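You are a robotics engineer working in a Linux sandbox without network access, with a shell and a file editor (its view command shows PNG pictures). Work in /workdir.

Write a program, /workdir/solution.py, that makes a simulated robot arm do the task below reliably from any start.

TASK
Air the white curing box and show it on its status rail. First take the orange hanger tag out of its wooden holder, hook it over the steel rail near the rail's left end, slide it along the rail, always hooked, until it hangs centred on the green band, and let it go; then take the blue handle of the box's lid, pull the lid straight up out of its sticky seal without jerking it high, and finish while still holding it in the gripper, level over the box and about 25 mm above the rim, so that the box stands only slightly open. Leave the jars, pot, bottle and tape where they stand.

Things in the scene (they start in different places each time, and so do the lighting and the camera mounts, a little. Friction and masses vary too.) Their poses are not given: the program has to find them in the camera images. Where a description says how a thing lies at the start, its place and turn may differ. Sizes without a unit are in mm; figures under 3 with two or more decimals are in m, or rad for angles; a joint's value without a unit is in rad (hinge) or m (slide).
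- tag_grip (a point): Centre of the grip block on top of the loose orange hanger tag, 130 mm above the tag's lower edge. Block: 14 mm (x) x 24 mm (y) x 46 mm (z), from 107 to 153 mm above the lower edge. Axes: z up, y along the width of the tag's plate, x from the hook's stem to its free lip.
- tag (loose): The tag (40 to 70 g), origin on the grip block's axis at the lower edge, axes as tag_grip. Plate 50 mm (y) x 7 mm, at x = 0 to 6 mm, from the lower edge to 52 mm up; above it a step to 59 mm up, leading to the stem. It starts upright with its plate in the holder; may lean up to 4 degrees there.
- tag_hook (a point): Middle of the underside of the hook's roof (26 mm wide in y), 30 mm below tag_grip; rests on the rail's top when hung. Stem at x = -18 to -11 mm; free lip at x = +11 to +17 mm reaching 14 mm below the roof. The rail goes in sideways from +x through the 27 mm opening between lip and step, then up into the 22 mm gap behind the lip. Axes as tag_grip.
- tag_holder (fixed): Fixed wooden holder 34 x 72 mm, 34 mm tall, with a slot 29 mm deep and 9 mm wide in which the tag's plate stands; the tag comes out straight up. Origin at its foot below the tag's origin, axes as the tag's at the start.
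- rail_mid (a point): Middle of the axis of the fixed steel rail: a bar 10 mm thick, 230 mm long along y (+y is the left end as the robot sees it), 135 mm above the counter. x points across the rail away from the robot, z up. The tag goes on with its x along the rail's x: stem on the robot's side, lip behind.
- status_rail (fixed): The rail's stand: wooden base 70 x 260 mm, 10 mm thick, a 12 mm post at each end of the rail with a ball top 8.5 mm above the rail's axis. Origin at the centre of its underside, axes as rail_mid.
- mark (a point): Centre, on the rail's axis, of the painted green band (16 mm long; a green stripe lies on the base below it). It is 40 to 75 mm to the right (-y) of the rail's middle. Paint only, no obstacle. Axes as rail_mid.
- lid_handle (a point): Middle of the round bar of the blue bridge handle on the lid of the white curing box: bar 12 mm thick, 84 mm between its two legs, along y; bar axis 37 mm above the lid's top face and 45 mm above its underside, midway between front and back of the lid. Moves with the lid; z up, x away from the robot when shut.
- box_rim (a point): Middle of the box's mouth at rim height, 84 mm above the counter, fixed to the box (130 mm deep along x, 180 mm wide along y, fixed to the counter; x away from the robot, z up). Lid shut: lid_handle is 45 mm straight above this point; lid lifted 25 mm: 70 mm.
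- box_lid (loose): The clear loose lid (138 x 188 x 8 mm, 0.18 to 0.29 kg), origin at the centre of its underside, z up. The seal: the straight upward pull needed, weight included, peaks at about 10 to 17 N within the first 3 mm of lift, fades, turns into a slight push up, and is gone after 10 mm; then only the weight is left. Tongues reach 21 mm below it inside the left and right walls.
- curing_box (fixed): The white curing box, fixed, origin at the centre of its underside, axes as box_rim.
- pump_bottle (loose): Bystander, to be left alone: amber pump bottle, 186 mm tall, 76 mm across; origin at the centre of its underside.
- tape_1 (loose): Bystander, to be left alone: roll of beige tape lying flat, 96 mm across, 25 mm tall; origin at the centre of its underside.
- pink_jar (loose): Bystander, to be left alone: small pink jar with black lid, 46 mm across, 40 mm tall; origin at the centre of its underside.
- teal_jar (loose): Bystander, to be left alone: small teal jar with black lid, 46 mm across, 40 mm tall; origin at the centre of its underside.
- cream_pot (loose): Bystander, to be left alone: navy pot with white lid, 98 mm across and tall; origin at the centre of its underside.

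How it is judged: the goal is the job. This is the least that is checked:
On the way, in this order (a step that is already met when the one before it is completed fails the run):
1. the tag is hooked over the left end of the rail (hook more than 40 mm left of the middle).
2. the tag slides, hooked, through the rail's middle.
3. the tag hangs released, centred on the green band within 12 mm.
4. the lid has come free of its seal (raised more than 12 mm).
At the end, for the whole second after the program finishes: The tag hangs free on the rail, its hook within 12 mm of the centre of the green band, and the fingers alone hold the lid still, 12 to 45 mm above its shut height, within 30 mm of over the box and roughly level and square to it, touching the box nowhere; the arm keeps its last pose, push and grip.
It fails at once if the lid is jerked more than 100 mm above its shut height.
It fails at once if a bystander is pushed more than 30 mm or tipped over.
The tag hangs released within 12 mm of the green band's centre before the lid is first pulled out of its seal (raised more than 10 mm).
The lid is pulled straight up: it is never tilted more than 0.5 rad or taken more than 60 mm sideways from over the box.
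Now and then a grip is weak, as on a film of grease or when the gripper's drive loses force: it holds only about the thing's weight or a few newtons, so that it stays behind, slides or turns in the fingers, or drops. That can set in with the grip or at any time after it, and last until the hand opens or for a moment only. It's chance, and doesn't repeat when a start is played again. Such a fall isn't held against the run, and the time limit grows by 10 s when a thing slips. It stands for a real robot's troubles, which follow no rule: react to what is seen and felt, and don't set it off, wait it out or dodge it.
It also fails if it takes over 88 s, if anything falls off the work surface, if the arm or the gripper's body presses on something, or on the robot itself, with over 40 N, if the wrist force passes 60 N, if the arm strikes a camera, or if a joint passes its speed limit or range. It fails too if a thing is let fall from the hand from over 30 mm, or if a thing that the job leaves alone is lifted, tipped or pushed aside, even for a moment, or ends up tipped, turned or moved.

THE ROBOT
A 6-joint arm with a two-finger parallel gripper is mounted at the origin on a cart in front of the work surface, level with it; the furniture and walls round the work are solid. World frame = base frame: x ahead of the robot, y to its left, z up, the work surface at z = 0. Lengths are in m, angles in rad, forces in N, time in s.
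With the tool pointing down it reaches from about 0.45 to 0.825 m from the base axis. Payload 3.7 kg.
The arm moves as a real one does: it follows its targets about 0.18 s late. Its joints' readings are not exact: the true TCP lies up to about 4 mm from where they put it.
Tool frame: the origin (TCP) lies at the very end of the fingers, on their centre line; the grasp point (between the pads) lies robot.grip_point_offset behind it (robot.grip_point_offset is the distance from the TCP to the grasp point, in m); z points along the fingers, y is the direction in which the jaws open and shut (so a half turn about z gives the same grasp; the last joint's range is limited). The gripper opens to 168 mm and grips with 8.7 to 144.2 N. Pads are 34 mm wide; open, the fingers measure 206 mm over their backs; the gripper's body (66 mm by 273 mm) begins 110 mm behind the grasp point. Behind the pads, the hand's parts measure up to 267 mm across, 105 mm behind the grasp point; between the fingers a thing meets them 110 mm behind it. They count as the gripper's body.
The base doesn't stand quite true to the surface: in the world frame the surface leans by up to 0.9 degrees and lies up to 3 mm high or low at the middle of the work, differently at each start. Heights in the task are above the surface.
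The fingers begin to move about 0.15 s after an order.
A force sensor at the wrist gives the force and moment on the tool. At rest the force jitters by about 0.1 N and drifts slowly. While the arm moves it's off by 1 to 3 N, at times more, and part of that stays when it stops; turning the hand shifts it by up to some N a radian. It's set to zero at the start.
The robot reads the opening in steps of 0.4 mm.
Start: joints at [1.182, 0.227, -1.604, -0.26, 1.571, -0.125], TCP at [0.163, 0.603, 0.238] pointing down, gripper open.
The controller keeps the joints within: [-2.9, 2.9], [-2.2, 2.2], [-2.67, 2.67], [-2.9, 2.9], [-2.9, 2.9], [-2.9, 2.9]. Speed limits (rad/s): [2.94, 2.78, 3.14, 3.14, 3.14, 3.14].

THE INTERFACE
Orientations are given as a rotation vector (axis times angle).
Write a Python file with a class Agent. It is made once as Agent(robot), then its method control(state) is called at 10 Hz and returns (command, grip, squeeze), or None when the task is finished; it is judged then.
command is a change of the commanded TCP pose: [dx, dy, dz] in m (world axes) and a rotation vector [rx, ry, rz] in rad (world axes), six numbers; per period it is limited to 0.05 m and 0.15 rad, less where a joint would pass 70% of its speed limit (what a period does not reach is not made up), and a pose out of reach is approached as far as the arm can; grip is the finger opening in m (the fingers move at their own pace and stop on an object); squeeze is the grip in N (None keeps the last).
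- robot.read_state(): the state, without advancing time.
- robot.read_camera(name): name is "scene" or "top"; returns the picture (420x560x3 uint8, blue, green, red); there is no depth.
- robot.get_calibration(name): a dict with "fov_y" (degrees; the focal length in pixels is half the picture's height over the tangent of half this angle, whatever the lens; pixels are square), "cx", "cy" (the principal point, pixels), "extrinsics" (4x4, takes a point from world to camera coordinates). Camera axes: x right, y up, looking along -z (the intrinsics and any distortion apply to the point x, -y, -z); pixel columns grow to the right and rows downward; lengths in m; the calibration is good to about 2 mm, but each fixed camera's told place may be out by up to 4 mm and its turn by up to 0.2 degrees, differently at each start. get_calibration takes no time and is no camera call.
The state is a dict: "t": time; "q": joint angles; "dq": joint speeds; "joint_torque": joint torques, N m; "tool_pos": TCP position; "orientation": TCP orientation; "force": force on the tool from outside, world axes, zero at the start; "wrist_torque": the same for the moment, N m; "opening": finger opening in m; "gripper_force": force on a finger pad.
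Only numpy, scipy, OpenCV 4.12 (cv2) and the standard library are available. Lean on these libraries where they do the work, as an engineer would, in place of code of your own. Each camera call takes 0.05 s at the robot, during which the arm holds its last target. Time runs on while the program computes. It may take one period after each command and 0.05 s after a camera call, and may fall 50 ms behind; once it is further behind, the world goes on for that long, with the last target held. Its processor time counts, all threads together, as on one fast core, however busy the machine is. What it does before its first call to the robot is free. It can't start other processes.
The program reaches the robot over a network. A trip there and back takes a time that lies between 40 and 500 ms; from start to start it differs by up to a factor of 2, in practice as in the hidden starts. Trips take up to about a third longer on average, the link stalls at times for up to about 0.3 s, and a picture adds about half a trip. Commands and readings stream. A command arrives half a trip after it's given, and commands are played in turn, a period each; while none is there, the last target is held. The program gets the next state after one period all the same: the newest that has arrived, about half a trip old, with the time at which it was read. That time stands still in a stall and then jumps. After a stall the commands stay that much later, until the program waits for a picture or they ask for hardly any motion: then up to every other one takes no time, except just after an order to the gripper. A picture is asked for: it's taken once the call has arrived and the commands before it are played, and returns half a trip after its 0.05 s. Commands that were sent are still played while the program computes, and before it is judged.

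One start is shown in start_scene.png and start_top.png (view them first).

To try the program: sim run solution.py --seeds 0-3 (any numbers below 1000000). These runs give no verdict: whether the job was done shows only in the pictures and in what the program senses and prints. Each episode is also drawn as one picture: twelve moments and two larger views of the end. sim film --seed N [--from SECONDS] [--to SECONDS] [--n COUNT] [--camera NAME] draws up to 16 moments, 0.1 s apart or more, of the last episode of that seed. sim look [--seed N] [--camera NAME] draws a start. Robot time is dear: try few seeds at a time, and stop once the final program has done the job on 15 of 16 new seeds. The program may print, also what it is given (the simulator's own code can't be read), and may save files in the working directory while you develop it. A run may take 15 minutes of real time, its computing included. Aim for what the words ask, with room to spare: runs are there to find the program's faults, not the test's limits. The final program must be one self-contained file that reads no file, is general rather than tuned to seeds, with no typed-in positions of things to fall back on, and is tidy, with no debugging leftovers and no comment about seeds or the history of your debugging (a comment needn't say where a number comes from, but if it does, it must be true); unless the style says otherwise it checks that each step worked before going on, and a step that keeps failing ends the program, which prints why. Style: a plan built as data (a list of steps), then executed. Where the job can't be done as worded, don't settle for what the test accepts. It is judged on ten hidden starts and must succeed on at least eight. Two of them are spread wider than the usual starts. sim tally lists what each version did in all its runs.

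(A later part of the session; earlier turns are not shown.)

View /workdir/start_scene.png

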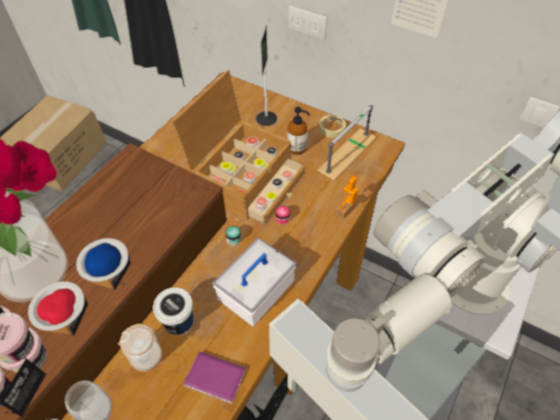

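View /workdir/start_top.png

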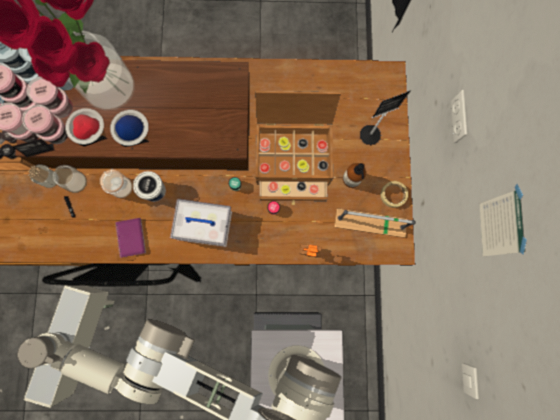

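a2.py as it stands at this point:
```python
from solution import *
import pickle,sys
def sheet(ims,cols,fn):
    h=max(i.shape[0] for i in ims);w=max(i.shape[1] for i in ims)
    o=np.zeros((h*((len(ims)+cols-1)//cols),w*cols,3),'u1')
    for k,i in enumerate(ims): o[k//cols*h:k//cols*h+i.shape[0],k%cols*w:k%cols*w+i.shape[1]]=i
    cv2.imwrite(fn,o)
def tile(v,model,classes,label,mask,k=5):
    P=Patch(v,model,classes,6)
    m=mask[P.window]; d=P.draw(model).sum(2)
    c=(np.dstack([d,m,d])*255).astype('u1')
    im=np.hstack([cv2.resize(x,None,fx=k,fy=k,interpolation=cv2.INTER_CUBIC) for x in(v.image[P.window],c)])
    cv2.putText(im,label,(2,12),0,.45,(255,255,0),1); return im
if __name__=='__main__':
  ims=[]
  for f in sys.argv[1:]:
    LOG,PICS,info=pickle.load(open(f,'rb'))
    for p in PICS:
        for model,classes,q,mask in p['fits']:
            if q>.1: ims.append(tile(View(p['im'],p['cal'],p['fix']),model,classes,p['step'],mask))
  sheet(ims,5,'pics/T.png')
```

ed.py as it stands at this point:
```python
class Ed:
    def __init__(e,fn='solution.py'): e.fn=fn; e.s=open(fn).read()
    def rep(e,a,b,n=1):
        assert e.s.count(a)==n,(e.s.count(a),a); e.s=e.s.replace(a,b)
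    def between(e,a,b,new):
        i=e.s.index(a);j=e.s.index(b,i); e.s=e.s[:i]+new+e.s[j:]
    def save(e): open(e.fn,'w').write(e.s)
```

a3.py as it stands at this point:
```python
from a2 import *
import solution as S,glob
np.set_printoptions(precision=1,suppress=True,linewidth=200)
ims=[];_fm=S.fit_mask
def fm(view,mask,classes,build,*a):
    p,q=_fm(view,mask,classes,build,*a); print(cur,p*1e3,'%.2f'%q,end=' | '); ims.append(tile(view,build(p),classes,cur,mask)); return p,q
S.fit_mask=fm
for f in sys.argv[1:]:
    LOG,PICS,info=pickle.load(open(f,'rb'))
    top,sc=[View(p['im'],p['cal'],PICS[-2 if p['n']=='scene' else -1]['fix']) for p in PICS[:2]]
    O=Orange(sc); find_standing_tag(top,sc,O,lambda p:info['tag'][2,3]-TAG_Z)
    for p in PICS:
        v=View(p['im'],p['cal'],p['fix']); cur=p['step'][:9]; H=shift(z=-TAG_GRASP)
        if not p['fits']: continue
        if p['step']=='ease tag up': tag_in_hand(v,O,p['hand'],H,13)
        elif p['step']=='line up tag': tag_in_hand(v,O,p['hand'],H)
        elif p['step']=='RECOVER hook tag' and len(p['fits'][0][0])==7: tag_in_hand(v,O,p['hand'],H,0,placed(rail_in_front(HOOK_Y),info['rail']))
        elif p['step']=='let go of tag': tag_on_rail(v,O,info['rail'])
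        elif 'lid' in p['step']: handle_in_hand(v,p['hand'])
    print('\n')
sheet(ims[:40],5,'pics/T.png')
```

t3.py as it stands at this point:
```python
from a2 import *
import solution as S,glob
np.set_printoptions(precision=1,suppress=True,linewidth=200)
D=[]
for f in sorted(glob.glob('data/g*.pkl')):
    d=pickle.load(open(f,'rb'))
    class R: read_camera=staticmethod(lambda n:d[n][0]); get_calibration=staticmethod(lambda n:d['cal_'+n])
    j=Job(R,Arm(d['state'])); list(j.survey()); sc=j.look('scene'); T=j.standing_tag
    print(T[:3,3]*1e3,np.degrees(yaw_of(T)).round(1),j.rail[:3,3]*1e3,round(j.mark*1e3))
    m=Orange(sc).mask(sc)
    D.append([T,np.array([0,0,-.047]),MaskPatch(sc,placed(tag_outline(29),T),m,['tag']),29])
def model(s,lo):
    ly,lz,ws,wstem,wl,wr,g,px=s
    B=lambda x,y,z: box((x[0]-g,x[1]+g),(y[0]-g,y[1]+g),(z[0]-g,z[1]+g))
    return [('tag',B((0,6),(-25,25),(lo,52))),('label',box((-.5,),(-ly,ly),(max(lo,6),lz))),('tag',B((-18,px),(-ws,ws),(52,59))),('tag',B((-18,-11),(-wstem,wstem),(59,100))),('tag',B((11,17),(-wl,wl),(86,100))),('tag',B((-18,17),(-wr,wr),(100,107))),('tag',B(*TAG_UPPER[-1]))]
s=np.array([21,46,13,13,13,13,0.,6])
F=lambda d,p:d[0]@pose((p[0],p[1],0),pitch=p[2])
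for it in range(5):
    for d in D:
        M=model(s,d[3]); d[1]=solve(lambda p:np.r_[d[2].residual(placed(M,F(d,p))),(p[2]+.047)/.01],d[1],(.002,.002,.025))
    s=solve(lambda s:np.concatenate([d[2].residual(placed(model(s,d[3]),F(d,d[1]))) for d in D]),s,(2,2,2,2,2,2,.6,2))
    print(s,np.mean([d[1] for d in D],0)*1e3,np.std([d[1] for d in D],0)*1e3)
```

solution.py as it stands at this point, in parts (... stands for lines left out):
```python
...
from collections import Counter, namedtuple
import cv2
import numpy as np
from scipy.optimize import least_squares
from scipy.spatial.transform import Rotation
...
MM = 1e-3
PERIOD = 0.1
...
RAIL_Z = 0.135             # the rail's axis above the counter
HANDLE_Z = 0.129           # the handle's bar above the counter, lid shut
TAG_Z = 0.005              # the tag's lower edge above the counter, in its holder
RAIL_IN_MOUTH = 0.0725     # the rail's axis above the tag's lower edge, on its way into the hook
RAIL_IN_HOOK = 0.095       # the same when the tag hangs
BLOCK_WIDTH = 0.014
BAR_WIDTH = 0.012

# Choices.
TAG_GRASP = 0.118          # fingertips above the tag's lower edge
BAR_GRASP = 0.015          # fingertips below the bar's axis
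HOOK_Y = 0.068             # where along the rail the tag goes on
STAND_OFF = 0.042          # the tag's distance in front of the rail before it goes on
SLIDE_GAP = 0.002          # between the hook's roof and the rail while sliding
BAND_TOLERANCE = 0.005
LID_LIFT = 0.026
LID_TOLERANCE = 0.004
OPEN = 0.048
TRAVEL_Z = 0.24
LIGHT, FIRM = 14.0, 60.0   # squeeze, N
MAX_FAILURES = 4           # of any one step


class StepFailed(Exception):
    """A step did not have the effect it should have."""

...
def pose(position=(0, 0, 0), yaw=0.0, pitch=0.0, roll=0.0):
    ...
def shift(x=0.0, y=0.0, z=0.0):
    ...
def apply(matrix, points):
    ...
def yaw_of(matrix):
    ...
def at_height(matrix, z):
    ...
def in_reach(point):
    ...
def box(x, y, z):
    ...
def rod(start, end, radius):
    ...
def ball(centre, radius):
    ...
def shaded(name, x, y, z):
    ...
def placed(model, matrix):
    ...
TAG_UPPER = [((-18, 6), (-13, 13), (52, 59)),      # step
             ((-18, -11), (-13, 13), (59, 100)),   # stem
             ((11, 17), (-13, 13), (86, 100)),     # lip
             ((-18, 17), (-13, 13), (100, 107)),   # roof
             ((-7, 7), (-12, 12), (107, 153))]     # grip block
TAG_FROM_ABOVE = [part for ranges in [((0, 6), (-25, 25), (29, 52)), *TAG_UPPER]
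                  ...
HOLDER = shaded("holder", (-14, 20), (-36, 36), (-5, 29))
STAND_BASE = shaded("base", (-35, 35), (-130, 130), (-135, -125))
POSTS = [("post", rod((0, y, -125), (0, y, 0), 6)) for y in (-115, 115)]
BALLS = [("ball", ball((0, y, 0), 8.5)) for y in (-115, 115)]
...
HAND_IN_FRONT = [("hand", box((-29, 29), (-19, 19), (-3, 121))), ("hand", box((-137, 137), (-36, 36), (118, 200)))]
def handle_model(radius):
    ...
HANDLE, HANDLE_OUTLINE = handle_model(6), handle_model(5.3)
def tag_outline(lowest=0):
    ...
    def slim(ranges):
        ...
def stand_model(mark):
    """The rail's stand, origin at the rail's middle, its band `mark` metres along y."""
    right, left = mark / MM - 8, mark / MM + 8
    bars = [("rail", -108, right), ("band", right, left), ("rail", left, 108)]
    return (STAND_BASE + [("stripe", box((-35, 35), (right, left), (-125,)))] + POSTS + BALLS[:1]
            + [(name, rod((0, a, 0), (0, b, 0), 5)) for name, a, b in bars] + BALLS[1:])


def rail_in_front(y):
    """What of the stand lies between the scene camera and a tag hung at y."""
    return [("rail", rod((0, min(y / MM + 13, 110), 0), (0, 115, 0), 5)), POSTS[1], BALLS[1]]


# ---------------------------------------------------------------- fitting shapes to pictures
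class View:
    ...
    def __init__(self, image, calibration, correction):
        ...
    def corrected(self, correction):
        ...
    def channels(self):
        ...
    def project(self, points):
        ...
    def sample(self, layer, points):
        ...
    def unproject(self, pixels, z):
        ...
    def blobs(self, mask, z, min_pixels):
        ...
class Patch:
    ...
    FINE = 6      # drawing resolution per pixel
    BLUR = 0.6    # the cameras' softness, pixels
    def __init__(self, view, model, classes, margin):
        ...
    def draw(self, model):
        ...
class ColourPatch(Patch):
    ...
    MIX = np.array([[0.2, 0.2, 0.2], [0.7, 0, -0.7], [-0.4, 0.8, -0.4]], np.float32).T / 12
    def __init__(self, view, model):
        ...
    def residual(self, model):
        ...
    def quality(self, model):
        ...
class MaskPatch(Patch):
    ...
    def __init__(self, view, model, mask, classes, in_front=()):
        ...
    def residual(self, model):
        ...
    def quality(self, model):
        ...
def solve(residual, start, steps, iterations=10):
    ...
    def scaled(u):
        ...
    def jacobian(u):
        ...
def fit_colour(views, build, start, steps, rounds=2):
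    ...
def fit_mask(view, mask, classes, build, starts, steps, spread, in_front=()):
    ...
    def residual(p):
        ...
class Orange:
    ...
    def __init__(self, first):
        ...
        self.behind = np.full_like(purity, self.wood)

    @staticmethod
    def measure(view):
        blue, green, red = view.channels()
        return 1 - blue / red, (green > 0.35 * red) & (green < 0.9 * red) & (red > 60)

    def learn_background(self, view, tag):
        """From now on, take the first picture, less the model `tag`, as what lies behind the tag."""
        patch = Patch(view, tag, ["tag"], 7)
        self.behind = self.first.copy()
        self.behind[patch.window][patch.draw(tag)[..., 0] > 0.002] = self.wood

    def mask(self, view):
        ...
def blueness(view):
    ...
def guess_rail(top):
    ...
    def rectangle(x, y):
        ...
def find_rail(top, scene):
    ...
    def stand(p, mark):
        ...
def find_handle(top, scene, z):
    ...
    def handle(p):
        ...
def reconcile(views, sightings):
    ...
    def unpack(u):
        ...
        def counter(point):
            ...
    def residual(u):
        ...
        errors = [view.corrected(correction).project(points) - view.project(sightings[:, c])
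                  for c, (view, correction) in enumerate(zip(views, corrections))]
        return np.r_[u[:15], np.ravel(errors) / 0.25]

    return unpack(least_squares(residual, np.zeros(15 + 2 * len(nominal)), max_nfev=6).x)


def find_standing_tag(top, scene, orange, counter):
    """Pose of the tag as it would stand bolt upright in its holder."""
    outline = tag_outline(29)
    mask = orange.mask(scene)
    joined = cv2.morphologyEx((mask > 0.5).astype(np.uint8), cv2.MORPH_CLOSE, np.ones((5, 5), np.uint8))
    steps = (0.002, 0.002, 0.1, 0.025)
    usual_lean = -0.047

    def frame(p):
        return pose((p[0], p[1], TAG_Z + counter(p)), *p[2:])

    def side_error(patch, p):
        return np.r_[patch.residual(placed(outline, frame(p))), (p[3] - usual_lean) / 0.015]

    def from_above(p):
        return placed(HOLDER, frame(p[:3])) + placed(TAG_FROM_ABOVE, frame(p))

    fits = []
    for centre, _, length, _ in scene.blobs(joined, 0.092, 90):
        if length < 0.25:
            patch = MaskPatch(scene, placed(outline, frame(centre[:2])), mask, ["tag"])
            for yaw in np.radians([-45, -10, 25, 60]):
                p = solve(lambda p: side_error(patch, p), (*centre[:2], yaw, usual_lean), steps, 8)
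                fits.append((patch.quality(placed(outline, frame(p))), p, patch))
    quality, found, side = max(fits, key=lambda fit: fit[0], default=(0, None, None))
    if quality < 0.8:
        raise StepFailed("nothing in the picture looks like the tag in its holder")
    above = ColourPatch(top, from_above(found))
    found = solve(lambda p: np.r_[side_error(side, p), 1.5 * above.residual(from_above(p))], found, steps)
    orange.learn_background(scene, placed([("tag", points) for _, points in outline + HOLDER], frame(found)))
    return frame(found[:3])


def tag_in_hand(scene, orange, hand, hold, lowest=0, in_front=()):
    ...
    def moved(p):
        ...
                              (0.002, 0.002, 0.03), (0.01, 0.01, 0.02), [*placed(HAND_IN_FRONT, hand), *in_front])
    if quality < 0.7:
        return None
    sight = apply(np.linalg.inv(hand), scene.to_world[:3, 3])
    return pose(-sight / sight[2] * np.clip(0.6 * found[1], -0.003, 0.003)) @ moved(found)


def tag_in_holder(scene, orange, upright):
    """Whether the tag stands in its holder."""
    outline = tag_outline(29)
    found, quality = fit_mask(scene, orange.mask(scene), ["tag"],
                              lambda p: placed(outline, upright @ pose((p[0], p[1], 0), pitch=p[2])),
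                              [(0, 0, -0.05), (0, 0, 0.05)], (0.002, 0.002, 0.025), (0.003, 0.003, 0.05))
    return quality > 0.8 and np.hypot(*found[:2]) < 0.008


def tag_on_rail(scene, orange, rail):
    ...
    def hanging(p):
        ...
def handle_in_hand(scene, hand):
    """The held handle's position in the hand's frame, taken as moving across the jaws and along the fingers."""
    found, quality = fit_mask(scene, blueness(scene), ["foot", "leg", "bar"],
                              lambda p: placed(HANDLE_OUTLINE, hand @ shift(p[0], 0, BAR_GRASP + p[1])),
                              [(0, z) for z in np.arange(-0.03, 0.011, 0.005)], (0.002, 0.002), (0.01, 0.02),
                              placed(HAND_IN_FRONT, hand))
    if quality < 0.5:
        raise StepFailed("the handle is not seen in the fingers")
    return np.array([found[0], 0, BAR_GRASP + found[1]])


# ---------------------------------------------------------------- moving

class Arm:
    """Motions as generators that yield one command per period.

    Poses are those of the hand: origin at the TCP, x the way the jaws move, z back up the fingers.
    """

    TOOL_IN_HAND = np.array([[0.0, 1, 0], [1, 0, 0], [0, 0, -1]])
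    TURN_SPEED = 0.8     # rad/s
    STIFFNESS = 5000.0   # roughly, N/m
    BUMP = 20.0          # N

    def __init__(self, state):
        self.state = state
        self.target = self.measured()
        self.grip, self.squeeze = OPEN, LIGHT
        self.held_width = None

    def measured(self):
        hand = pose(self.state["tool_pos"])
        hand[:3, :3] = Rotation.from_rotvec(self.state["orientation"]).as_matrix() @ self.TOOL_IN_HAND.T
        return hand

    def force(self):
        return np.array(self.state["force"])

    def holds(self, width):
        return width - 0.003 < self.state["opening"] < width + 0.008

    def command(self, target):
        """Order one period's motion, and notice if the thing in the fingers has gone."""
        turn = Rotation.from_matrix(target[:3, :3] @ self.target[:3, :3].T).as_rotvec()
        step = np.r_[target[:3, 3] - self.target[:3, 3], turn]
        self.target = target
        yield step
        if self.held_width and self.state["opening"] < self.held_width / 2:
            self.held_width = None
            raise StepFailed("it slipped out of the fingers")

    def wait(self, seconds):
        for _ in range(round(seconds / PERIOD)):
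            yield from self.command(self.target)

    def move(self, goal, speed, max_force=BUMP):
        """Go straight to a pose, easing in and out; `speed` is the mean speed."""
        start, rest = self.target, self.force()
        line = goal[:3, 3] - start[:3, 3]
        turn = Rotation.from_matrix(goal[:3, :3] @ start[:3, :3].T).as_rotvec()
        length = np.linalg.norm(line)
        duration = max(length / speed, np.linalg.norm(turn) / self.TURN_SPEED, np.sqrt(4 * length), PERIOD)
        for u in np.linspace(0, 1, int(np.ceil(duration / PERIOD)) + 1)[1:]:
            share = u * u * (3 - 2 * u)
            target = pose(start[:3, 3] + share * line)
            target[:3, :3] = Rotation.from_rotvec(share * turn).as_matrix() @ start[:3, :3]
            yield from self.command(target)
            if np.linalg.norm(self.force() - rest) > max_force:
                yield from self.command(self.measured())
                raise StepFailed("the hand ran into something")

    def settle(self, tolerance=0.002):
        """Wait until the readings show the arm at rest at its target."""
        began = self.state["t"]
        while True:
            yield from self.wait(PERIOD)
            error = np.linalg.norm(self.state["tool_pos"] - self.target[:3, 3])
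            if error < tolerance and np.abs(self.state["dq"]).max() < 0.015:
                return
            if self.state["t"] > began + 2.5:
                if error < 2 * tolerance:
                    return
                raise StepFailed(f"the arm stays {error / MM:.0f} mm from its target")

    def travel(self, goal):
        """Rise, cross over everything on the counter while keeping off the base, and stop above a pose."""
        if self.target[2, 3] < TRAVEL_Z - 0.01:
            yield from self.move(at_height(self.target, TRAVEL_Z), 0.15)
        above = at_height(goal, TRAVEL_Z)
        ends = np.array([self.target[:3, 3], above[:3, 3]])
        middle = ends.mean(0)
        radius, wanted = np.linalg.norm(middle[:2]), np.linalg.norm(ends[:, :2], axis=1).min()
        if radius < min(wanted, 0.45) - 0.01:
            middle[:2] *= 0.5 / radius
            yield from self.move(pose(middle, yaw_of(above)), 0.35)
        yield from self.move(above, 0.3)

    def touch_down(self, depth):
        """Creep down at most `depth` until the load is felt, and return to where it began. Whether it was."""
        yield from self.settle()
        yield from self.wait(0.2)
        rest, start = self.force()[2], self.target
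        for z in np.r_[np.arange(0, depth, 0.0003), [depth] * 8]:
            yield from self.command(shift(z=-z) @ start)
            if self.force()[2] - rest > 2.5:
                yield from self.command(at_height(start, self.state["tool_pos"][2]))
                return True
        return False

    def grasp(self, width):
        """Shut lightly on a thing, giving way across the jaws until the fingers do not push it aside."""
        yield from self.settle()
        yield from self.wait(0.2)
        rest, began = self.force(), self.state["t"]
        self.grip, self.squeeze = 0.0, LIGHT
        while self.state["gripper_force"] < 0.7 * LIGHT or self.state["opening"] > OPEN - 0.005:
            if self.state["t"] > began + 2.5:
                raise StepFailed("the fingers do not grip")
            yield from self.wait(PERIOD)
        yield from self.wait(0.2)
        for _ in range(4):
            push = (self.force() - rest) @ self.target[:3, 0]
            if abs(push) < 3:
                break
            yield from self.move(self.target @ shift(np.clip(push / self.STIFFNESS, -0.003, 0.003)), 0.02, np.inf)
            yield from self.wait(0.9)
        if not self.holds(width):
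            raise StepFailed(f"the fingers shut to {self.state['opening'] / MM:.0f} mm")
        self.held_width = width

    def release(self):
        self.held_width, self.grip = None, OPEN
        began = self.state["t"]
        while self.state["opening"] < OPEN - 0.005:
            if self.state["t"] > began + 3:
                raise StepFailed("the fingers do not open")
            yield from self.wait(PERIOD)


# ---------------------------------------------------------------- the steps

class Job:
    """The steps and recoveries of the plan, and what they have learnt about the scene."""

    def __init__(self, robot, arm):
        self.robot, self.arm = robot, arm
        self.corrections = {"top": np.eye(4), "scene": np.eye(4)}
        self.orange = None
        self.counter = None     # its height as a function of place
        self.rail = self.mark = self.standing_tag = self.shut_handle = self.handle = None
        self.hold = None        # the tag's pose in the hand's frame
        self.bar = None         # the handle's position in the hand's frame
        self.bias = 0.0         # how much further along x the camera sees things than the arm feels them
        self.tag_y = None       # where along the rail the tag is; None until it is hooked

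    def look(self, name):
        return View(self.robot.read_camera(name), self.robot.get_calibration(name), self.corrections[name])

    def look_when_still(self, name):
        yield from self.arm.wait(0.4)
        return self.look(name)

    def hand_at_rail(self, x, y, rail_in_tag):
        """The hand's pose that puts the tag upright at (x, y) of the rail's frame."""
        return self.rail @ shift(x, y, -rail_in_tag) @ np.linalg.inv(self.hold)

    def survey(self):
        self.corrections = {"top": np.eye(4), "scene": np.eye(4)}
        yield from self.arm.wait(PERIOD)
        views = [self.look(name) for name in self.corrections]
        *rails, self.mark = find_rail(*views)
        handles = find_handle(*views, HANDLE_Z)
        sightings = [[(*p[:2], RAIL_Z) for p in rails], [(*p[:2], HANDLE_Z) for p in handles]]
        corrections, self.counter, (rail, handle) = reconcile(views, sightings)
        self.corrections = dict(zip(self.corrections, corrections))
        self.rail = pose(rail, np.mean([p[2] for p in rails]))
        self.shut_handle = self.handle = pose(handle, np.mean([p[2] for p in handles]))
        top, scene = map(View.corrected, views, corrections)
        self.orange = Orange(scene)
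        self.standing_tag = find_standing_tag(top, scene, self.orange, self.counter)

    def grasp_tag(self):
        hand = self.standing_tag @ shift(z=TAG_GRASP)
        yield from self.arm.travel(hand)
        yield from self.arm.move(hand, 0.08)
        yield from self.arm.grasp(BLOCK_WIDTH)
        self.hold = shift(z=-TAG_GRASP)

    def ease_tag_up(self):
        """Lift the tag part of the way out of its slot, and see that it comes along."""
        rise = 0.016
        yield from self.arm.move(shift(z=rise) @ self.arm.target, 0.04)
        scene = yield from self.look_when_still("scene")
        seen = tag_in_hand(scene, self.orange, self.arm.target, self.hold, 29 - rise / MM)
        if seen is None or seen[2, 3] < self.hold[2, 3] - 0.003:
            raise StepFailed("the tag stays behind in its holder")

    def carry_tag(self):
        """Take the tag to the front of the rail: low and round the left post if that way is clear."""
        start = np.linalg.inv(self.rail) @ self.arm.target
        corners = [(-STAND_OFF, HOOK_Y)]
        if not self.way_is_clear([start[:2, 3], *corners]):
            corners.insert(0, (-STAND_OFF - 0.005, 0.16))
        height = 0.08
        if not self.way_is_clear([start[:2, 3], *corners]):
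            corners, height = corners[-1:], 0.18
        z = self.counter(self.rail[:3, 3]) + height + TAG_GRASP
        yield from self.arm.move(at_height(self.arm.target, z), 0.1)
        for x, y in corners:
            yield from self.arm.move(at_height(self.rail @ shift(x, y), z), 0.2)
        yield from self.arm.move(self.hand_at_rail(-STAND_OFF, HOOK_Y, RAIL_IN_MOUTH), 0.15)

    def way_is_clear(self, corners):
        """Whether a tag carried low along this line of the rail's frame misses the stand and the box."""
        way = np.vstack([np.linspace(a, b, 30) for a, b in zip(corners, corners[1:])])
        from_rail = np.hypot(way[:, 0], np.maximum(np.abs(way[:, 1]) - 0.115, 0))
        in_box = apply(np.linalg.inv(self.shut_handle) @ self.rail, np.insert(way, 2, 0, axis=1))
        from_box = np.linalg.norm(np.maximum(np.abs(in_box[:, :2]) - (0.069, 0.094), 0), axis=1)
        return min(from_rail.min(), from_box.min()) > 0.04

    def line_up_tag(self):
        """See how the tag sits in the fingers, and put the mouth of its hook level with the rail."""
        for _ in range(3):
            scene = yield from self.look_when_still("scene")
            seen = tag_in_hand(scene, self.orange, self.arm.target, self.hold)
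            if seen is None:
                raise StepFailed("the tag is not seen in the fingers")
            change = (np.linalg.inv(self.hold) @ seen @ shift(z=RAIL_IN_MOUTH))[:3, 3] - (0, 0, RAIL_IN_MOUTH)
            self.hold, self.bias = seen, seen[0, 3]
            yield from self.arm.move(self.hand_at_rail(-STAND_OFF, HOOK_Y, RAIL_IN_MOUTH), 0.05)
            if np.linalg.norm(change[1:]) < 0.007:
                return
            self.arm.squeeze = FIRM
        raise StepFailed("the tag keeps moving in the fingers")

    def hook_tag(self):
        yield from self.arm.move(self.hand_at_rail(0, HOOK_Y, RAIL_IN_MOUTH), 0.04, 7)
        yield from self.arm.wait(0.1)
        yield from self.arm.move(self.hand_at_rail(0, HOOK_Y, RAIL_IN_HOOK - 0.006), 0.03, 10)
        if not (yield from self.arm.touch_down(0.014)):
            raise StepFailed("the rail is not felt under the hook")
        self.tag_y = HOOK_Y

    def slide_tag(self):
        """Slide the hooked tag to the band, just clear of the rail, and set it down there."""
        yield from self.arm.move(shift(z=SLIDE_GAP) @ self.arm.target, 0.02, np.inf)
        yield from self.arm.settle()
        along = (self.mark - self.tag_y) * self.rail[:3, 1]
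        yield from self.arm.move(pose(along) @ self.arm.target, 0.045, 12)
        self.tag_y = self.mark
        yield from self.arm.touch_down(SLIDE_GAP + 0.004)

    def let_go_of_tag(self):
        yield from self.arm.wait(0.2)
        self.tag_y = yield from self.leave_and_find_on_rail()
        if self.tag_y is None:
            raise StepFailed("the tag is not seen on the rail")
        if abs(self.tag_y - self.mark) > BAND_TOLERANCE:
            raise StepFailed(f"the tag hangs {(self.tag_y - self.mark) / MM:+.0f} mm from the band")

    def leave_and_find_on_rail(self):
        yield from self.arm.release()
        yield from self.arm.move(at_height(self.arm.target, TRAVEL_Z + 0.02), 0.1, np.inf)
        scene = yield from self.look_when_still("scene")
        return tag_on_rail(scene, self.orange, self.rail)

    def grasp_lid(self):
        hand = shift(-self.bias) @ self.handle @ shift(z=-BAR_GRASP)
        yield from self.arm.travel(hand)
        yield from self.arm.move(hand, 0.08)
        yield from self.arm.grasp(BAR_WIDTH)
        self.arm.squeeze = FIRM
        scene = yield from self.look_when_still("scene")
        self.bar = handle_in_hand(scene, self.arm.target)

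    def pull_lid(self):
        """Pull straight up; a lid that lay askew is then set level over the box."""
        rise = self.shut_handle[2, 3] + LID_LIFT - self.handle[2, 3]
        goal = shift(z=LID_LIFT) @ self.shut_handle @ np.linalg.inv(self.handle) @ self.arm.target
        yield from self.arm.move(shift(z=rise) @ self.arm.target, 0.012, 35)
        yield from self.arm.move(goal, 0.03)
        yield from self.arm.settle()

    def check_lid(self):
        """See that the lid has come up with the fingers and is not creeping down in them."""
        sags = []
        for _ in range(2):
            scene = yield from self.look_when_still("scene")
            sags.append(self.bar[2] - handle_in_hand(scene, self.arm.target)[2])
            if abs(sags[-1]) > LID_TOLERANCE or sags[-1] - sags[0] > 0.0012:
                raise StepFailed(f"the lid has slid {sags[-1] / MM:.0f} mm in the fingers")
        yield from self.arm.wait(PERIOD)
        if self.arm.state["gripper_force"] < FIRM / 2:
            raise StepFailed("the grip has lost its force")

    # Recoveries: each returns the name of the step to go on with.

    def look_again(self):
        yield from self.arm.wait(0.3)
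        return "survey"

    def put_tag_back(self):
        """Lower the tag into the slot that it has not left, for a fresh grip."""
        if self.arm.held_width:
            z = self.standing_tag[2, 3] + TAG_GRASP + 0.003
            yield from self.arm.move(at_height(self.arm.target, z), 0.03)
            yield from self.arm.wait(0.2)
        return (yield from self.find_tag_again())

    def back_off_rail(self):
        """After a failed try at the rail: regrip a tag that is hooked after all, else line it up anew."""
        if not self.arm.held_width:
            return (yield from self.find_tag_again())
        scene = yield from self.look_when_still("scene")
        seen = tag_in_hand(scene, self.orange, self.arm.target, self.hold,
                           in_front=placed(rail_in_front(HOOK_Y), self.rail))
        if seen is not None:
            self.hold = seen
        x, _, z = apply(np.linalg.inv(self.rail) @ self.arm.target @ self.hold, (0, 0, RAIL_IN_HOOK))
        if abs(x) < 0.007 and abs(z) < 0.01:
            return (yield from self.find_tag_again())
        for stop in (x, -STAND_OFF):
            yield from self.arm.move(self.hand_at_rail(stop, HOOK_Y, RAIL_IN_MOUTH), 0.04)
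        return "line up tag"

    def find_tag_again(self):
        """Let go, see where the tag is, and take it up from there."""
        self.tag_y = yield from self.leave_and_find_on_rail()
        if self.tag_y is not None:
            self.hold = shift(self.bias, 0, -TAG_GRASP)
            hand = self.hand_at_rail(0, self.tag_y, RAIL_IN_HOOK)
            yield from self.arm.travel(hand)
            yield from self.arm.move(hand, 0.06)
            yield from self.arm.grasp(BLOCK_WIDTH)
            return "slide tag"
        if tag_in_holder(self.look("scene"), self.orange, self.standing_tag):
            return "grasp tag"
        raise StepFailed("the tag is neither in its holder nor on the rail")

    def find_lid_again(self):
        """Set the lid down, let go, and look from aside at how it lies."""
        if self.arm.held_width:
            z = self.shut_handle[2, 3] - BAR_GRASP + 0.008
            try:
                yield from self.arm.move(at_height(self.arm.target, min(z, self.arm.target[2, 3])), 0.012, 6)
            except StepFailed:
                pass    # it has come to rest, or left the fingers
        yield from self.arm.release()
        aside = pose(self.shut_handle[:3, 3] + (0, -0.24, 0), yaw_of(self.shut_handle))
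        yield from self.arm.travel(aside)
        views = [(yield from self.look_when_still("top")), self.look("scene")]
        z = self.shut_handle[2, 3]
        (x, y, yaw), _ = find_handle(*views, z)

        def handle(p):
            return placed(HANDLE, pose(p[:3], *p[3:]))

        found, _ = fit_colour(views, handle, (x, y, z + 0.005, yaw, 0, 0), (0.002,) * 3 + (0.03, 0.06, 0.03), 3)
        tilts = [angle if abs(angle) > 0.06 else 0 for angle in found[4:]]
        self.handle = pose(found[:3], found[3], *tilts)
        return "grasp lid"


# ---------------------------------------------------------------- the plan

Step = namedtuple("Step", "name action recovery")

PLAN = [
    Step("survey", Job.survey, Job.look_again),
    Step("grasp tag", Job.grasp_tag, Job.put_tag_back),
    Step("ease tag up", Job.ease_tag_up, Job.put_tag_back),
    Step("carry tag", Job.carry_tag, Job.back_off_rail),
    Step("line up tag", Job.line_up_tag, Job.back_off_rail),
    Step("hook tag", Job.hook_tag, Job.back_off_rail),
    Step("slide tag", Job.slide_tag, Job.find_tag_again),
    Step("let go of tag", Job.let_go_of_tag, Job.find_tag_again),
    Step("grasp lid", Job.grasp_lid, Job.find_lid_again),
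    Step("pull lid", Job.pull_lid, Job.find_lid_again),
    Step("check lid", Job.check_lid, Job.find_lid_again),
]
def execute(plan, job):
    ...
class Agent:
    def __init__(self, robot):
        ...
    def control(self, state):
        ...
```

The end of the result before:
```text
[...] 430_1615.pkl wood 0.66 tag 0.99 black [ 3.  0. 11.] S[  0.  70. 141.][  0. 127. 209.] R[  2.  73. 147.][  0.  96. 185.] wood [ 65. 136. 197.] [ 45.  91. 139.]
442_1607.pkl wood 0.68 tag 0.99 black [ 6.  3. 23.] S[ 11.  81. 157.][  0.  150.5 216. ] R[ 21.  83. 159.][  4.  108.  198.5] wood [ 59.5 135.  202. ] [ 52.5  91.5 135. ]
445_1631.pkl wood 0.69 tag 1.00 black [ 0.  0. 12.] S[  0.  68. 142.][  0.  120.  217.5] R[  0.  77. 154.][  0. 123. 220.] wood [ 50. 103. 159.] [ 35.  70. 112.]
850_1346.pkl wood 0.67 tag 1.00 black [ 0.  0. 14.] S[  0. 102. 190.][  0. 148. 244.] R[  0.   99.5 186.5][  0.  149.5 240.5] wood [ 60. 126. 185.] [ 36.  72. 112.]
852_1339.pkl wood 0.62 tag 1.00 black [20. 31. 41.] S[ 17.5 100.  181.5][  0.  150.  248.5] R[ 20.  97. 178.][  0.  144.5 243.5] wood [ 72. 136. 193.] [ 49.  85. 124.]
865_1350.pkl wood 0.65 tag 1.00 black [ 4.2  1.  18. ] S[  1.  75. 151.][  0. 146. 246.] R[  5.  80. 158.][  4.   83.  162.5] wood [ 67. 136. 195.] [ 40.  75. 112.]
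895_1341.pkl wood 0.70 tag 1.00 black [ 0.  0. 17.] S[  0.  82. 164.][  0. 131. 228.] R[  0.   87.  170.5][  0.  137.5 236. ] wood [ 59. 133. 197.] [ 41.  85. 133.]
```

```bash
cd /workdir; cat > a6.py <<'E'
from a2 import *
import glob
d=pickle.load(open(sorted(glob.glob('data/g*.pkl'))[1],'rb'))
V=[View(d[n][0],d['cal_'+n],np.eye(4)) for n in('top','scene')]
print(V[0].unproject([[428,272],[423,150]],0))
cv2.imwrite('pics/T.png',np.hstack([cv2.resize(v.image,None,fx=2,fy=2,interpolation=cv2.INTER_CUBIC)[:,420:] for v in V]))
E
python3 a6.py; sim film --seed 9 --from 19 --to 23 --n 4 --camera top
```

View /workdir/pics/T.png

```text
[[ 0.38143984 -0.42782983  0.        ]
 [ 0.83121302 -0.43511234  0.        ]]
picture: /workdir/pics/part_0_9.png
```

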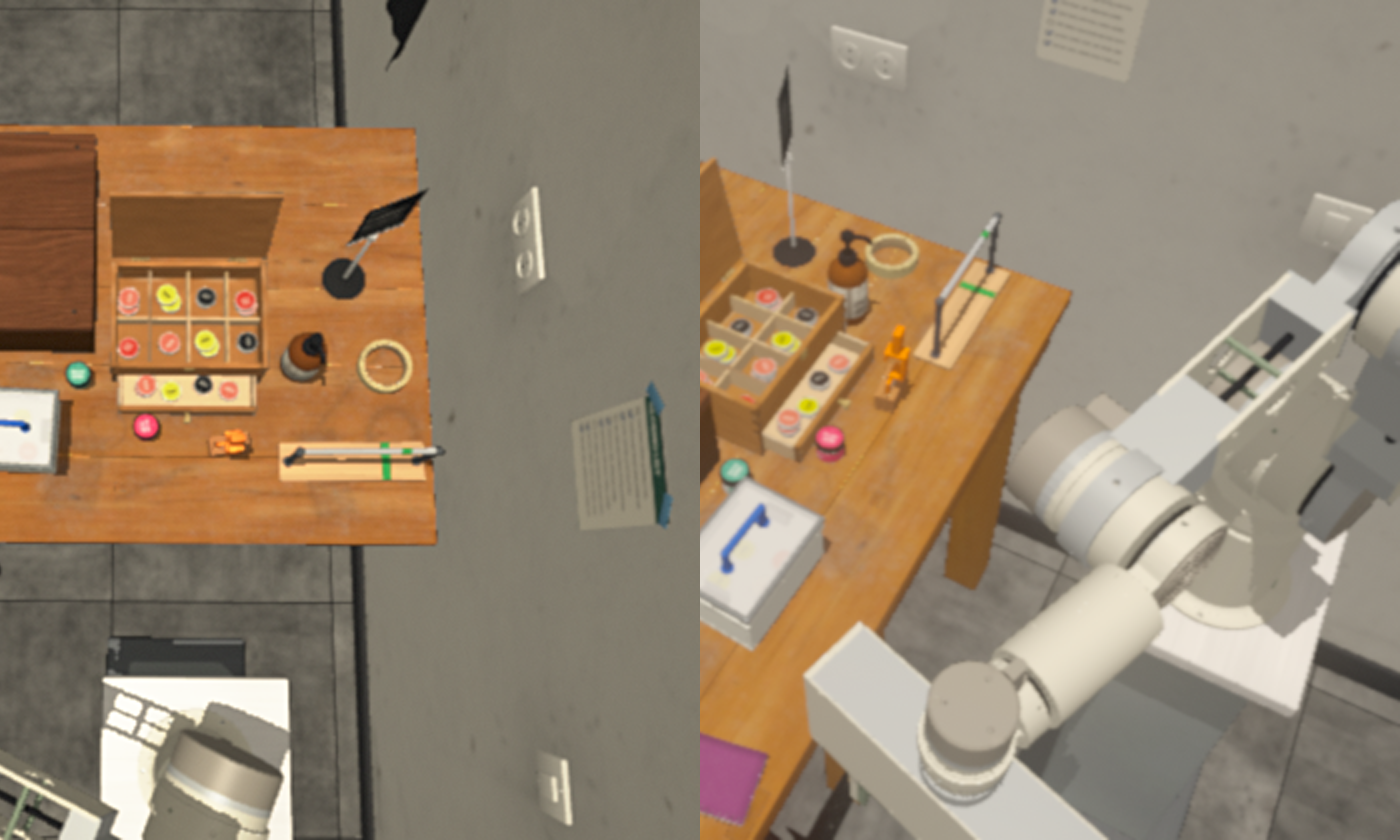

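```bash
cd /workdir; cat >> a6.py <<'E'
r=least_squares(lambda p:np.r_[V[0].project(p)-(474,120),V[1].project(p)-(294,28.5)],[.9,-.5,.2]);print(r.x,r.fun)
E
python3 a6.py
```

View /workdir/pics/part_0_9.png

```text
[[ 0.38143984 -0.42782983  0.        ]
 [ 0.83121302 -0.43511234  0.        ]]
[ 0.83371709 -0.50800049  0.28209789] [ 0.50090889  1.36976886 -1.59549373 -0.37061426]
```

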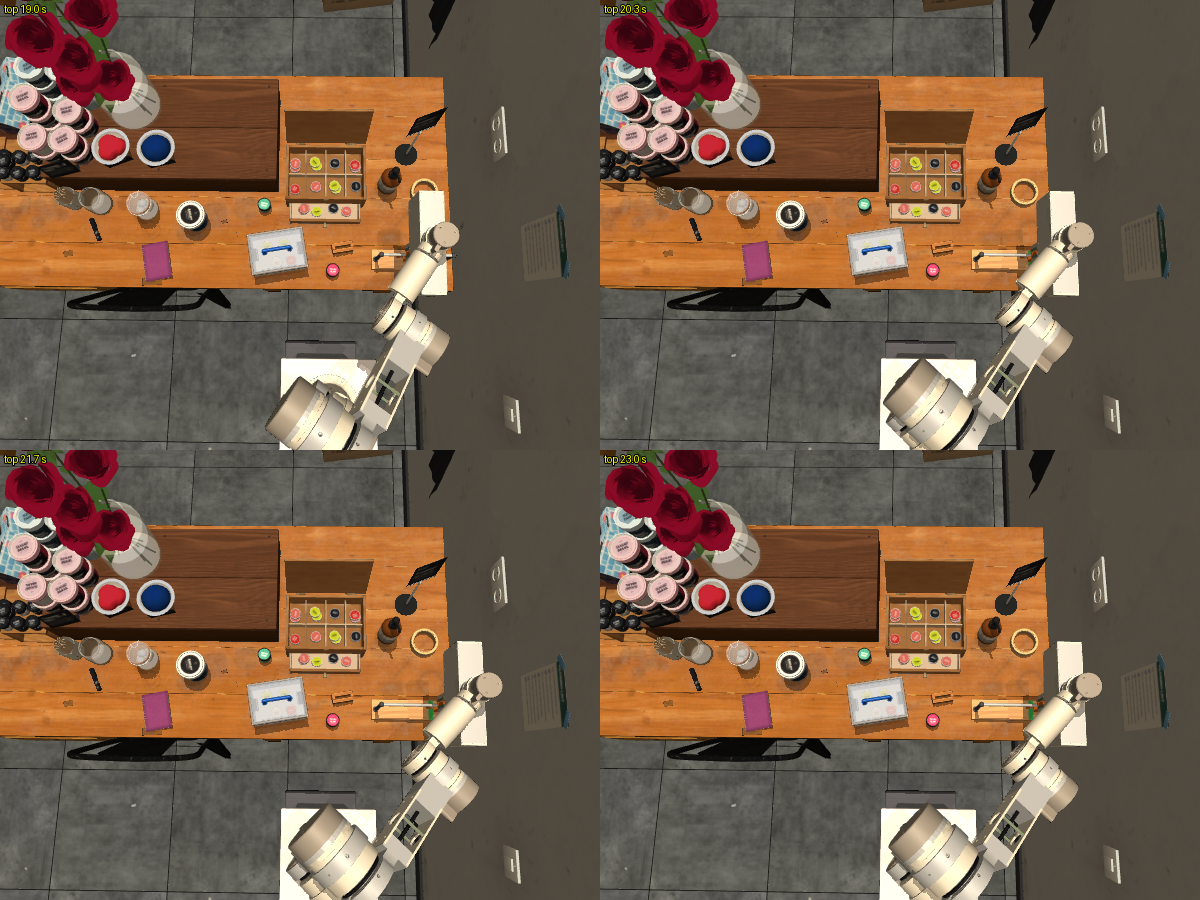

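```bash
cd /workdir; python3 - <<'E'
from ed import *
e=Ed()
e.between('    def learn_background','    def mask(','''    def learn(self, view, tag, holder):
        """Given where tag and holder are in the first picture, learn the shaded orange and the background."""
        patch = Patch(view, tag + holder, ["tag", "holder"], 7)
        on_tag = patch.draw(tag)[..., 0] > 0.9
        self.tag = max(np.percentile(self.first[patch.window][on_tag], 30), self.wood + 0.18)
        self.behind = self.first.copy()
        self.behind[patch.window][patch.draw(tag + holder).sum(2) > 0.002] = self.wood

''')
e.between('    orange.learn_background','    return frame(found[:3])','''    orange.learn(scene, placed(outline, frame(found)), placed(HOLDER[:1], frame(found[:3])))
''')
# box in front
e.rep('''def rail_in_front(y):''','''def box_in_front(scene, handle, point):
    """The box with its handle, if it is nearer to the scene camera than the point is."""
    to_box, to_point = np.linalg.norm([handle[:2, 3], point[:2]] - scene.to_world[:2, 3], axis=1)
    return placed([("box", box((-71, 71), (-96, 96), (-129, -35))), *HANDLE], handle) if to_box < to_point else []


def rail_in_front(y):''')
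e.rep("def find_standing_tag(top, scene, orange, counter):","def find_standing_tag(top, scene, orange, counter, handle):")
e.rep('''mask, ["tag"])
            for yaw in np.radians([-45, -10, 25, 60]):''','''mask, ["tag"],
                              box_in_front(scene, handle, centre))
            for yaw in np.radians([-55, -18, 18, 55]):''')
e.rep('''    if quality < 0.8:
        raise StepFailed("nothing in the picture looks like the tag''','''    if quality < 0.75:
        raise StepFailed("nothing in the picture looks like the tag''')
e.rep("self.orange, self.counter)","self.orange, self.counter, self.shut_handle)")
e.rep("def tag_in_holder(scene, orange, upright):","def tag_in_holder(scene, orange, upright, handle):")
e.rep("(0.003, 0.003, 0.05))\n","(0.003, 0.003, 0.05),\n                              box_in_front(scene, handle, upright[:3, 3]))\n")
e.rep("self.orange, self.standing_tag)","self.orange, self.standing_tag, self.shut_handle)")
e.rep("self.hold, 29 - rise / MM)","self.hold, 29 - rise / MM,\n                           box_in_front(scene, self.shut_handle, self.standing_tag[:3, 3]))")
e.rep('''            seen = tag_in_hand(scene, self.orange, self.arm.target, self.hold)
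''','''            seen = tag_in_hand(scene, self.orange, self.arm.target, self.hold)
''')
e.rep("LIGHT, FIRM = 14.0, 60.0","LIGHT, FIRM = 14.0, 35.0")
e.rep("BAR_GRASP = 0.015 ","BAR_GRASP = 0.019 ")
e.rep("BAND_TOLERANCE = 0.005","BAND_TOLERANCE = 0.006")
e.rep("LID_LIFT = 0.026\n","SEAL_LIFT = 0.012          # just beyond the seal's reach\nLID_LIFT = 0.026\n")
# grasp
e.between('        while self.state["gripper_force"] < 0.7','        for _ in range(4):','''        while self.state["opening"] > width + 0.008 and self.state["t"] < began + 2.5:
            yield from self.wait(PERIOD)
        yield from self.wait(0.3)
''')
e.rep('''        if not self.holds(width):
            raise StepFailed(f"the fingers shut to {self.state['opening'] / MM:.0f} mm")
''','''        opening, squeeze = self.state["opening"], self.state["gripper_force"]
        if not -0.003 < opening - width < 0.008 or squeeze < LIGHT / 2:
            raise StepFailed(f"the fingers shut to {opening / MM:.0f} mm with {squeeze:.0f} N")
''')
e.between('    def holds(self','    def command','')
# carry
e.rep("        if not self.way_is_clear([start[:2, 3], *corners]):\n            corners, height","        if self.carry_high or not self.way_is_clear([start[:2, 3], *corners]):\n            corners, height")
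e.rep("        self.tag_y = None       #","        self.carry_high = False\n        self.tag_y = None       #")
e.rep('''    def back_off_rail(self):''','''    def carry_higher(self):
        if not self.arm.held_width:
            return (yield from self.find_tag_again())
        self.carry_high = True
        return "carry tag"

    def back_off_rail(self):''')
e.rep("Job.carry_tag, Job.back_off_rail","Job.carry_tag, Job.carry_higher")
# lid
e.between("    def pull_lid(self):","    # Recoveries","""    def lid_sag(self):
        \"\"\"How far the handle has slid down in the fingers; more than a little is a failure.\"\"\"
        scene = yield from self.look_when_still("scene")
        sag = self.bar[2] - handle_in_hand(scene, self.arm.target)[2]
        if abs(sag) > LID_TOLERANCE:
            raise StepFailed(f"the handle has slid {sag / MM:.0f} mm in the fingers")
        return sag

    def pull_handle_to(self, lift):
        rise = max(self.shut_handle[2, 3] + lift - self.handle[2, 3], 0)
        yield from self.arm.move(shift(z=rise) @ self.arm.target, 0.01, 35)
        self.handle = shift(z=rise) @ self.handle

    def break_seal(self):
        yield from self.pull_handle_to(SEAL_LIFT)
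        yield from self.lid_sag()

    def raise_lid(self):
        \"\"\"Go on straight up; a lid that lay askew is then set level over the box.\"\"\"
        yield from self.pull_handle_to(LID_LIFT)
        ajar = shift(z=LID_LIFT) @ self.shut_handle
        yield from self.arm.move(ajar @ np.linalg.inv(self.handle) @ self.arm.target, 0.03)
        yield from self.arm.settle()

    def check_lid(self):
        \"\"\"See that the lid has come up with the fingers and is not creeping down in them.\"\"\"
        before = yield from self.lid_sag()
        after = yield from self.lid_sag()
        if after - before > 0.0012:
            raise StepFailed("the handle creeps down in the fingers")
        yield from self.arm.wait(PERIOD)
        if self.arm.state["gripper_force"] < FIRM / 2:
            raise StepFailed("the grip has lost its force")

""")
e.rep('''    Step("pull lid", Job.pull_lid, Job.find_lid_again),
''','''    Step("break seal", Job.break_seal, Job.find_lid_again),
    Step("raise lid", Job.raise_lid, Job.find_lid_again),
''')
e.save()
e=Ed('a3.py'); e.rep("-TAG_Z)","-TAG_Z,info['handle'])"); e.save()
E
python3 a3.py data/r*.pkl | grep . | sed 's/| grasp lid.*//'; python3 t3.py | head -18 | paste - -
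```

```text
ease tag  [0.3 0.8 0.9] 0.94 | line up t [0.1 5.6 1.9] 0.87 | let go of [ -0.9 -53.7 102.7  -8.7] 0.92 
ease tag  [-0.8  5.8 33.1] 0.96 | line up t [-0.3  4.7 16.5] 0.96 | let go of [ -0.3 -57.8  69.8 -40.5] 0.97 
ease tag  [ 3.   6.9 82.2] 0.91 | line up t [ 4.8  2.7 16.6] 0.95 | let go of [  1.2 -50.1  64.1  33.1] 0.98 
ease tag  [ 0.5  1.9 18.8] 0.95 | line up t [ 3.1  3.2 13.1] 0.94 | let go of [  0.2 -56.1  63.3 -26.9] 0.97 
ease tag  [  0.3   1.8 -15.2] 0.94 | line up t [ 2.3  2.  -7.4] 0.97 | let go of [ -1.4 -51.5  28.5 -69.8] 0.97 
ease tag  [2.2 2.2 8.7] 0.96 | line up t [3.2 2.9 6.6] 0.92 | let go of [ -0.2 -74.   52.2  -5.8] 0.98 
ease tag  [  2.2   1.  -22.5] 0.97 | line up t [ 2.6  6.8 26.6] 0.95 | let go of [  0.5 -61.4  79.2 -13.8] 0.98 
ease tag  [ -2.    1.9 -13.1] 0.97 | line up t [ -1.4  -0.7 -59.5] 0.97 | let go of [  -4.1  -52.8   18.4 -134. ] 0.97 
[458.3  61.    5.4] -0.9 [ 617.8 -281.9  134.1] -69	[549.8 -62.    4.2] 8.8 [ 524.5 -282.5  132.9] -61
[517.6 -88.7   4.8] -18.1 [ 448.6 -256.1  135. ] -47	[477.3  86.1   4.6] 5.6 [ 473.1 -260.5  131.6] -60
[453.4 -83.    6. ] 4.5 [ 583.7 -217.4  136.7] -60	[455.  142.1   5.3] 32.1 [ 456.6 -231.   134.3] -60
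[520.1 -28.3   4.9] 16.4 [ 559.5 -221.5  134.4] -50	[488.8 -50.2   4.5] -27.7 [ 508.9 -258.   133.4] -57
[427.1 -20.9   5.4] -17.2 [ 538.6 -282.3  136.2] -60	[522.8 -44.4   4.6] 9.2 [ 488.3 -274.9  135.5] -75
[443.6 -49.    4.8] 6.1 [ 537.7 -259.5  134.1] -54	[521.4 -11.4   4.9] -5.5 [ 579.4 -256.4  136.6] -53
[433.2 -52.    6.1] 19.9 [ 584.4 -272.5  137.8] -72	[438.1 -13.2   5. ] -18.8 [ 502.8 -207.9  135.1] -74
[455.5  33.6   5.1] 25.8 [ 529.4 -240.2  135.3] -54	[448.2 161.1   6.1] -14.7 [ 513.6 -253.9  131.7] -60
[430.7  25.4   4.5] -27.0 [ 542.  -244.7  135. ] -41	[520.   12.6   5. ] -1.7 [ 492.3 -245.9  133.8] -54
```

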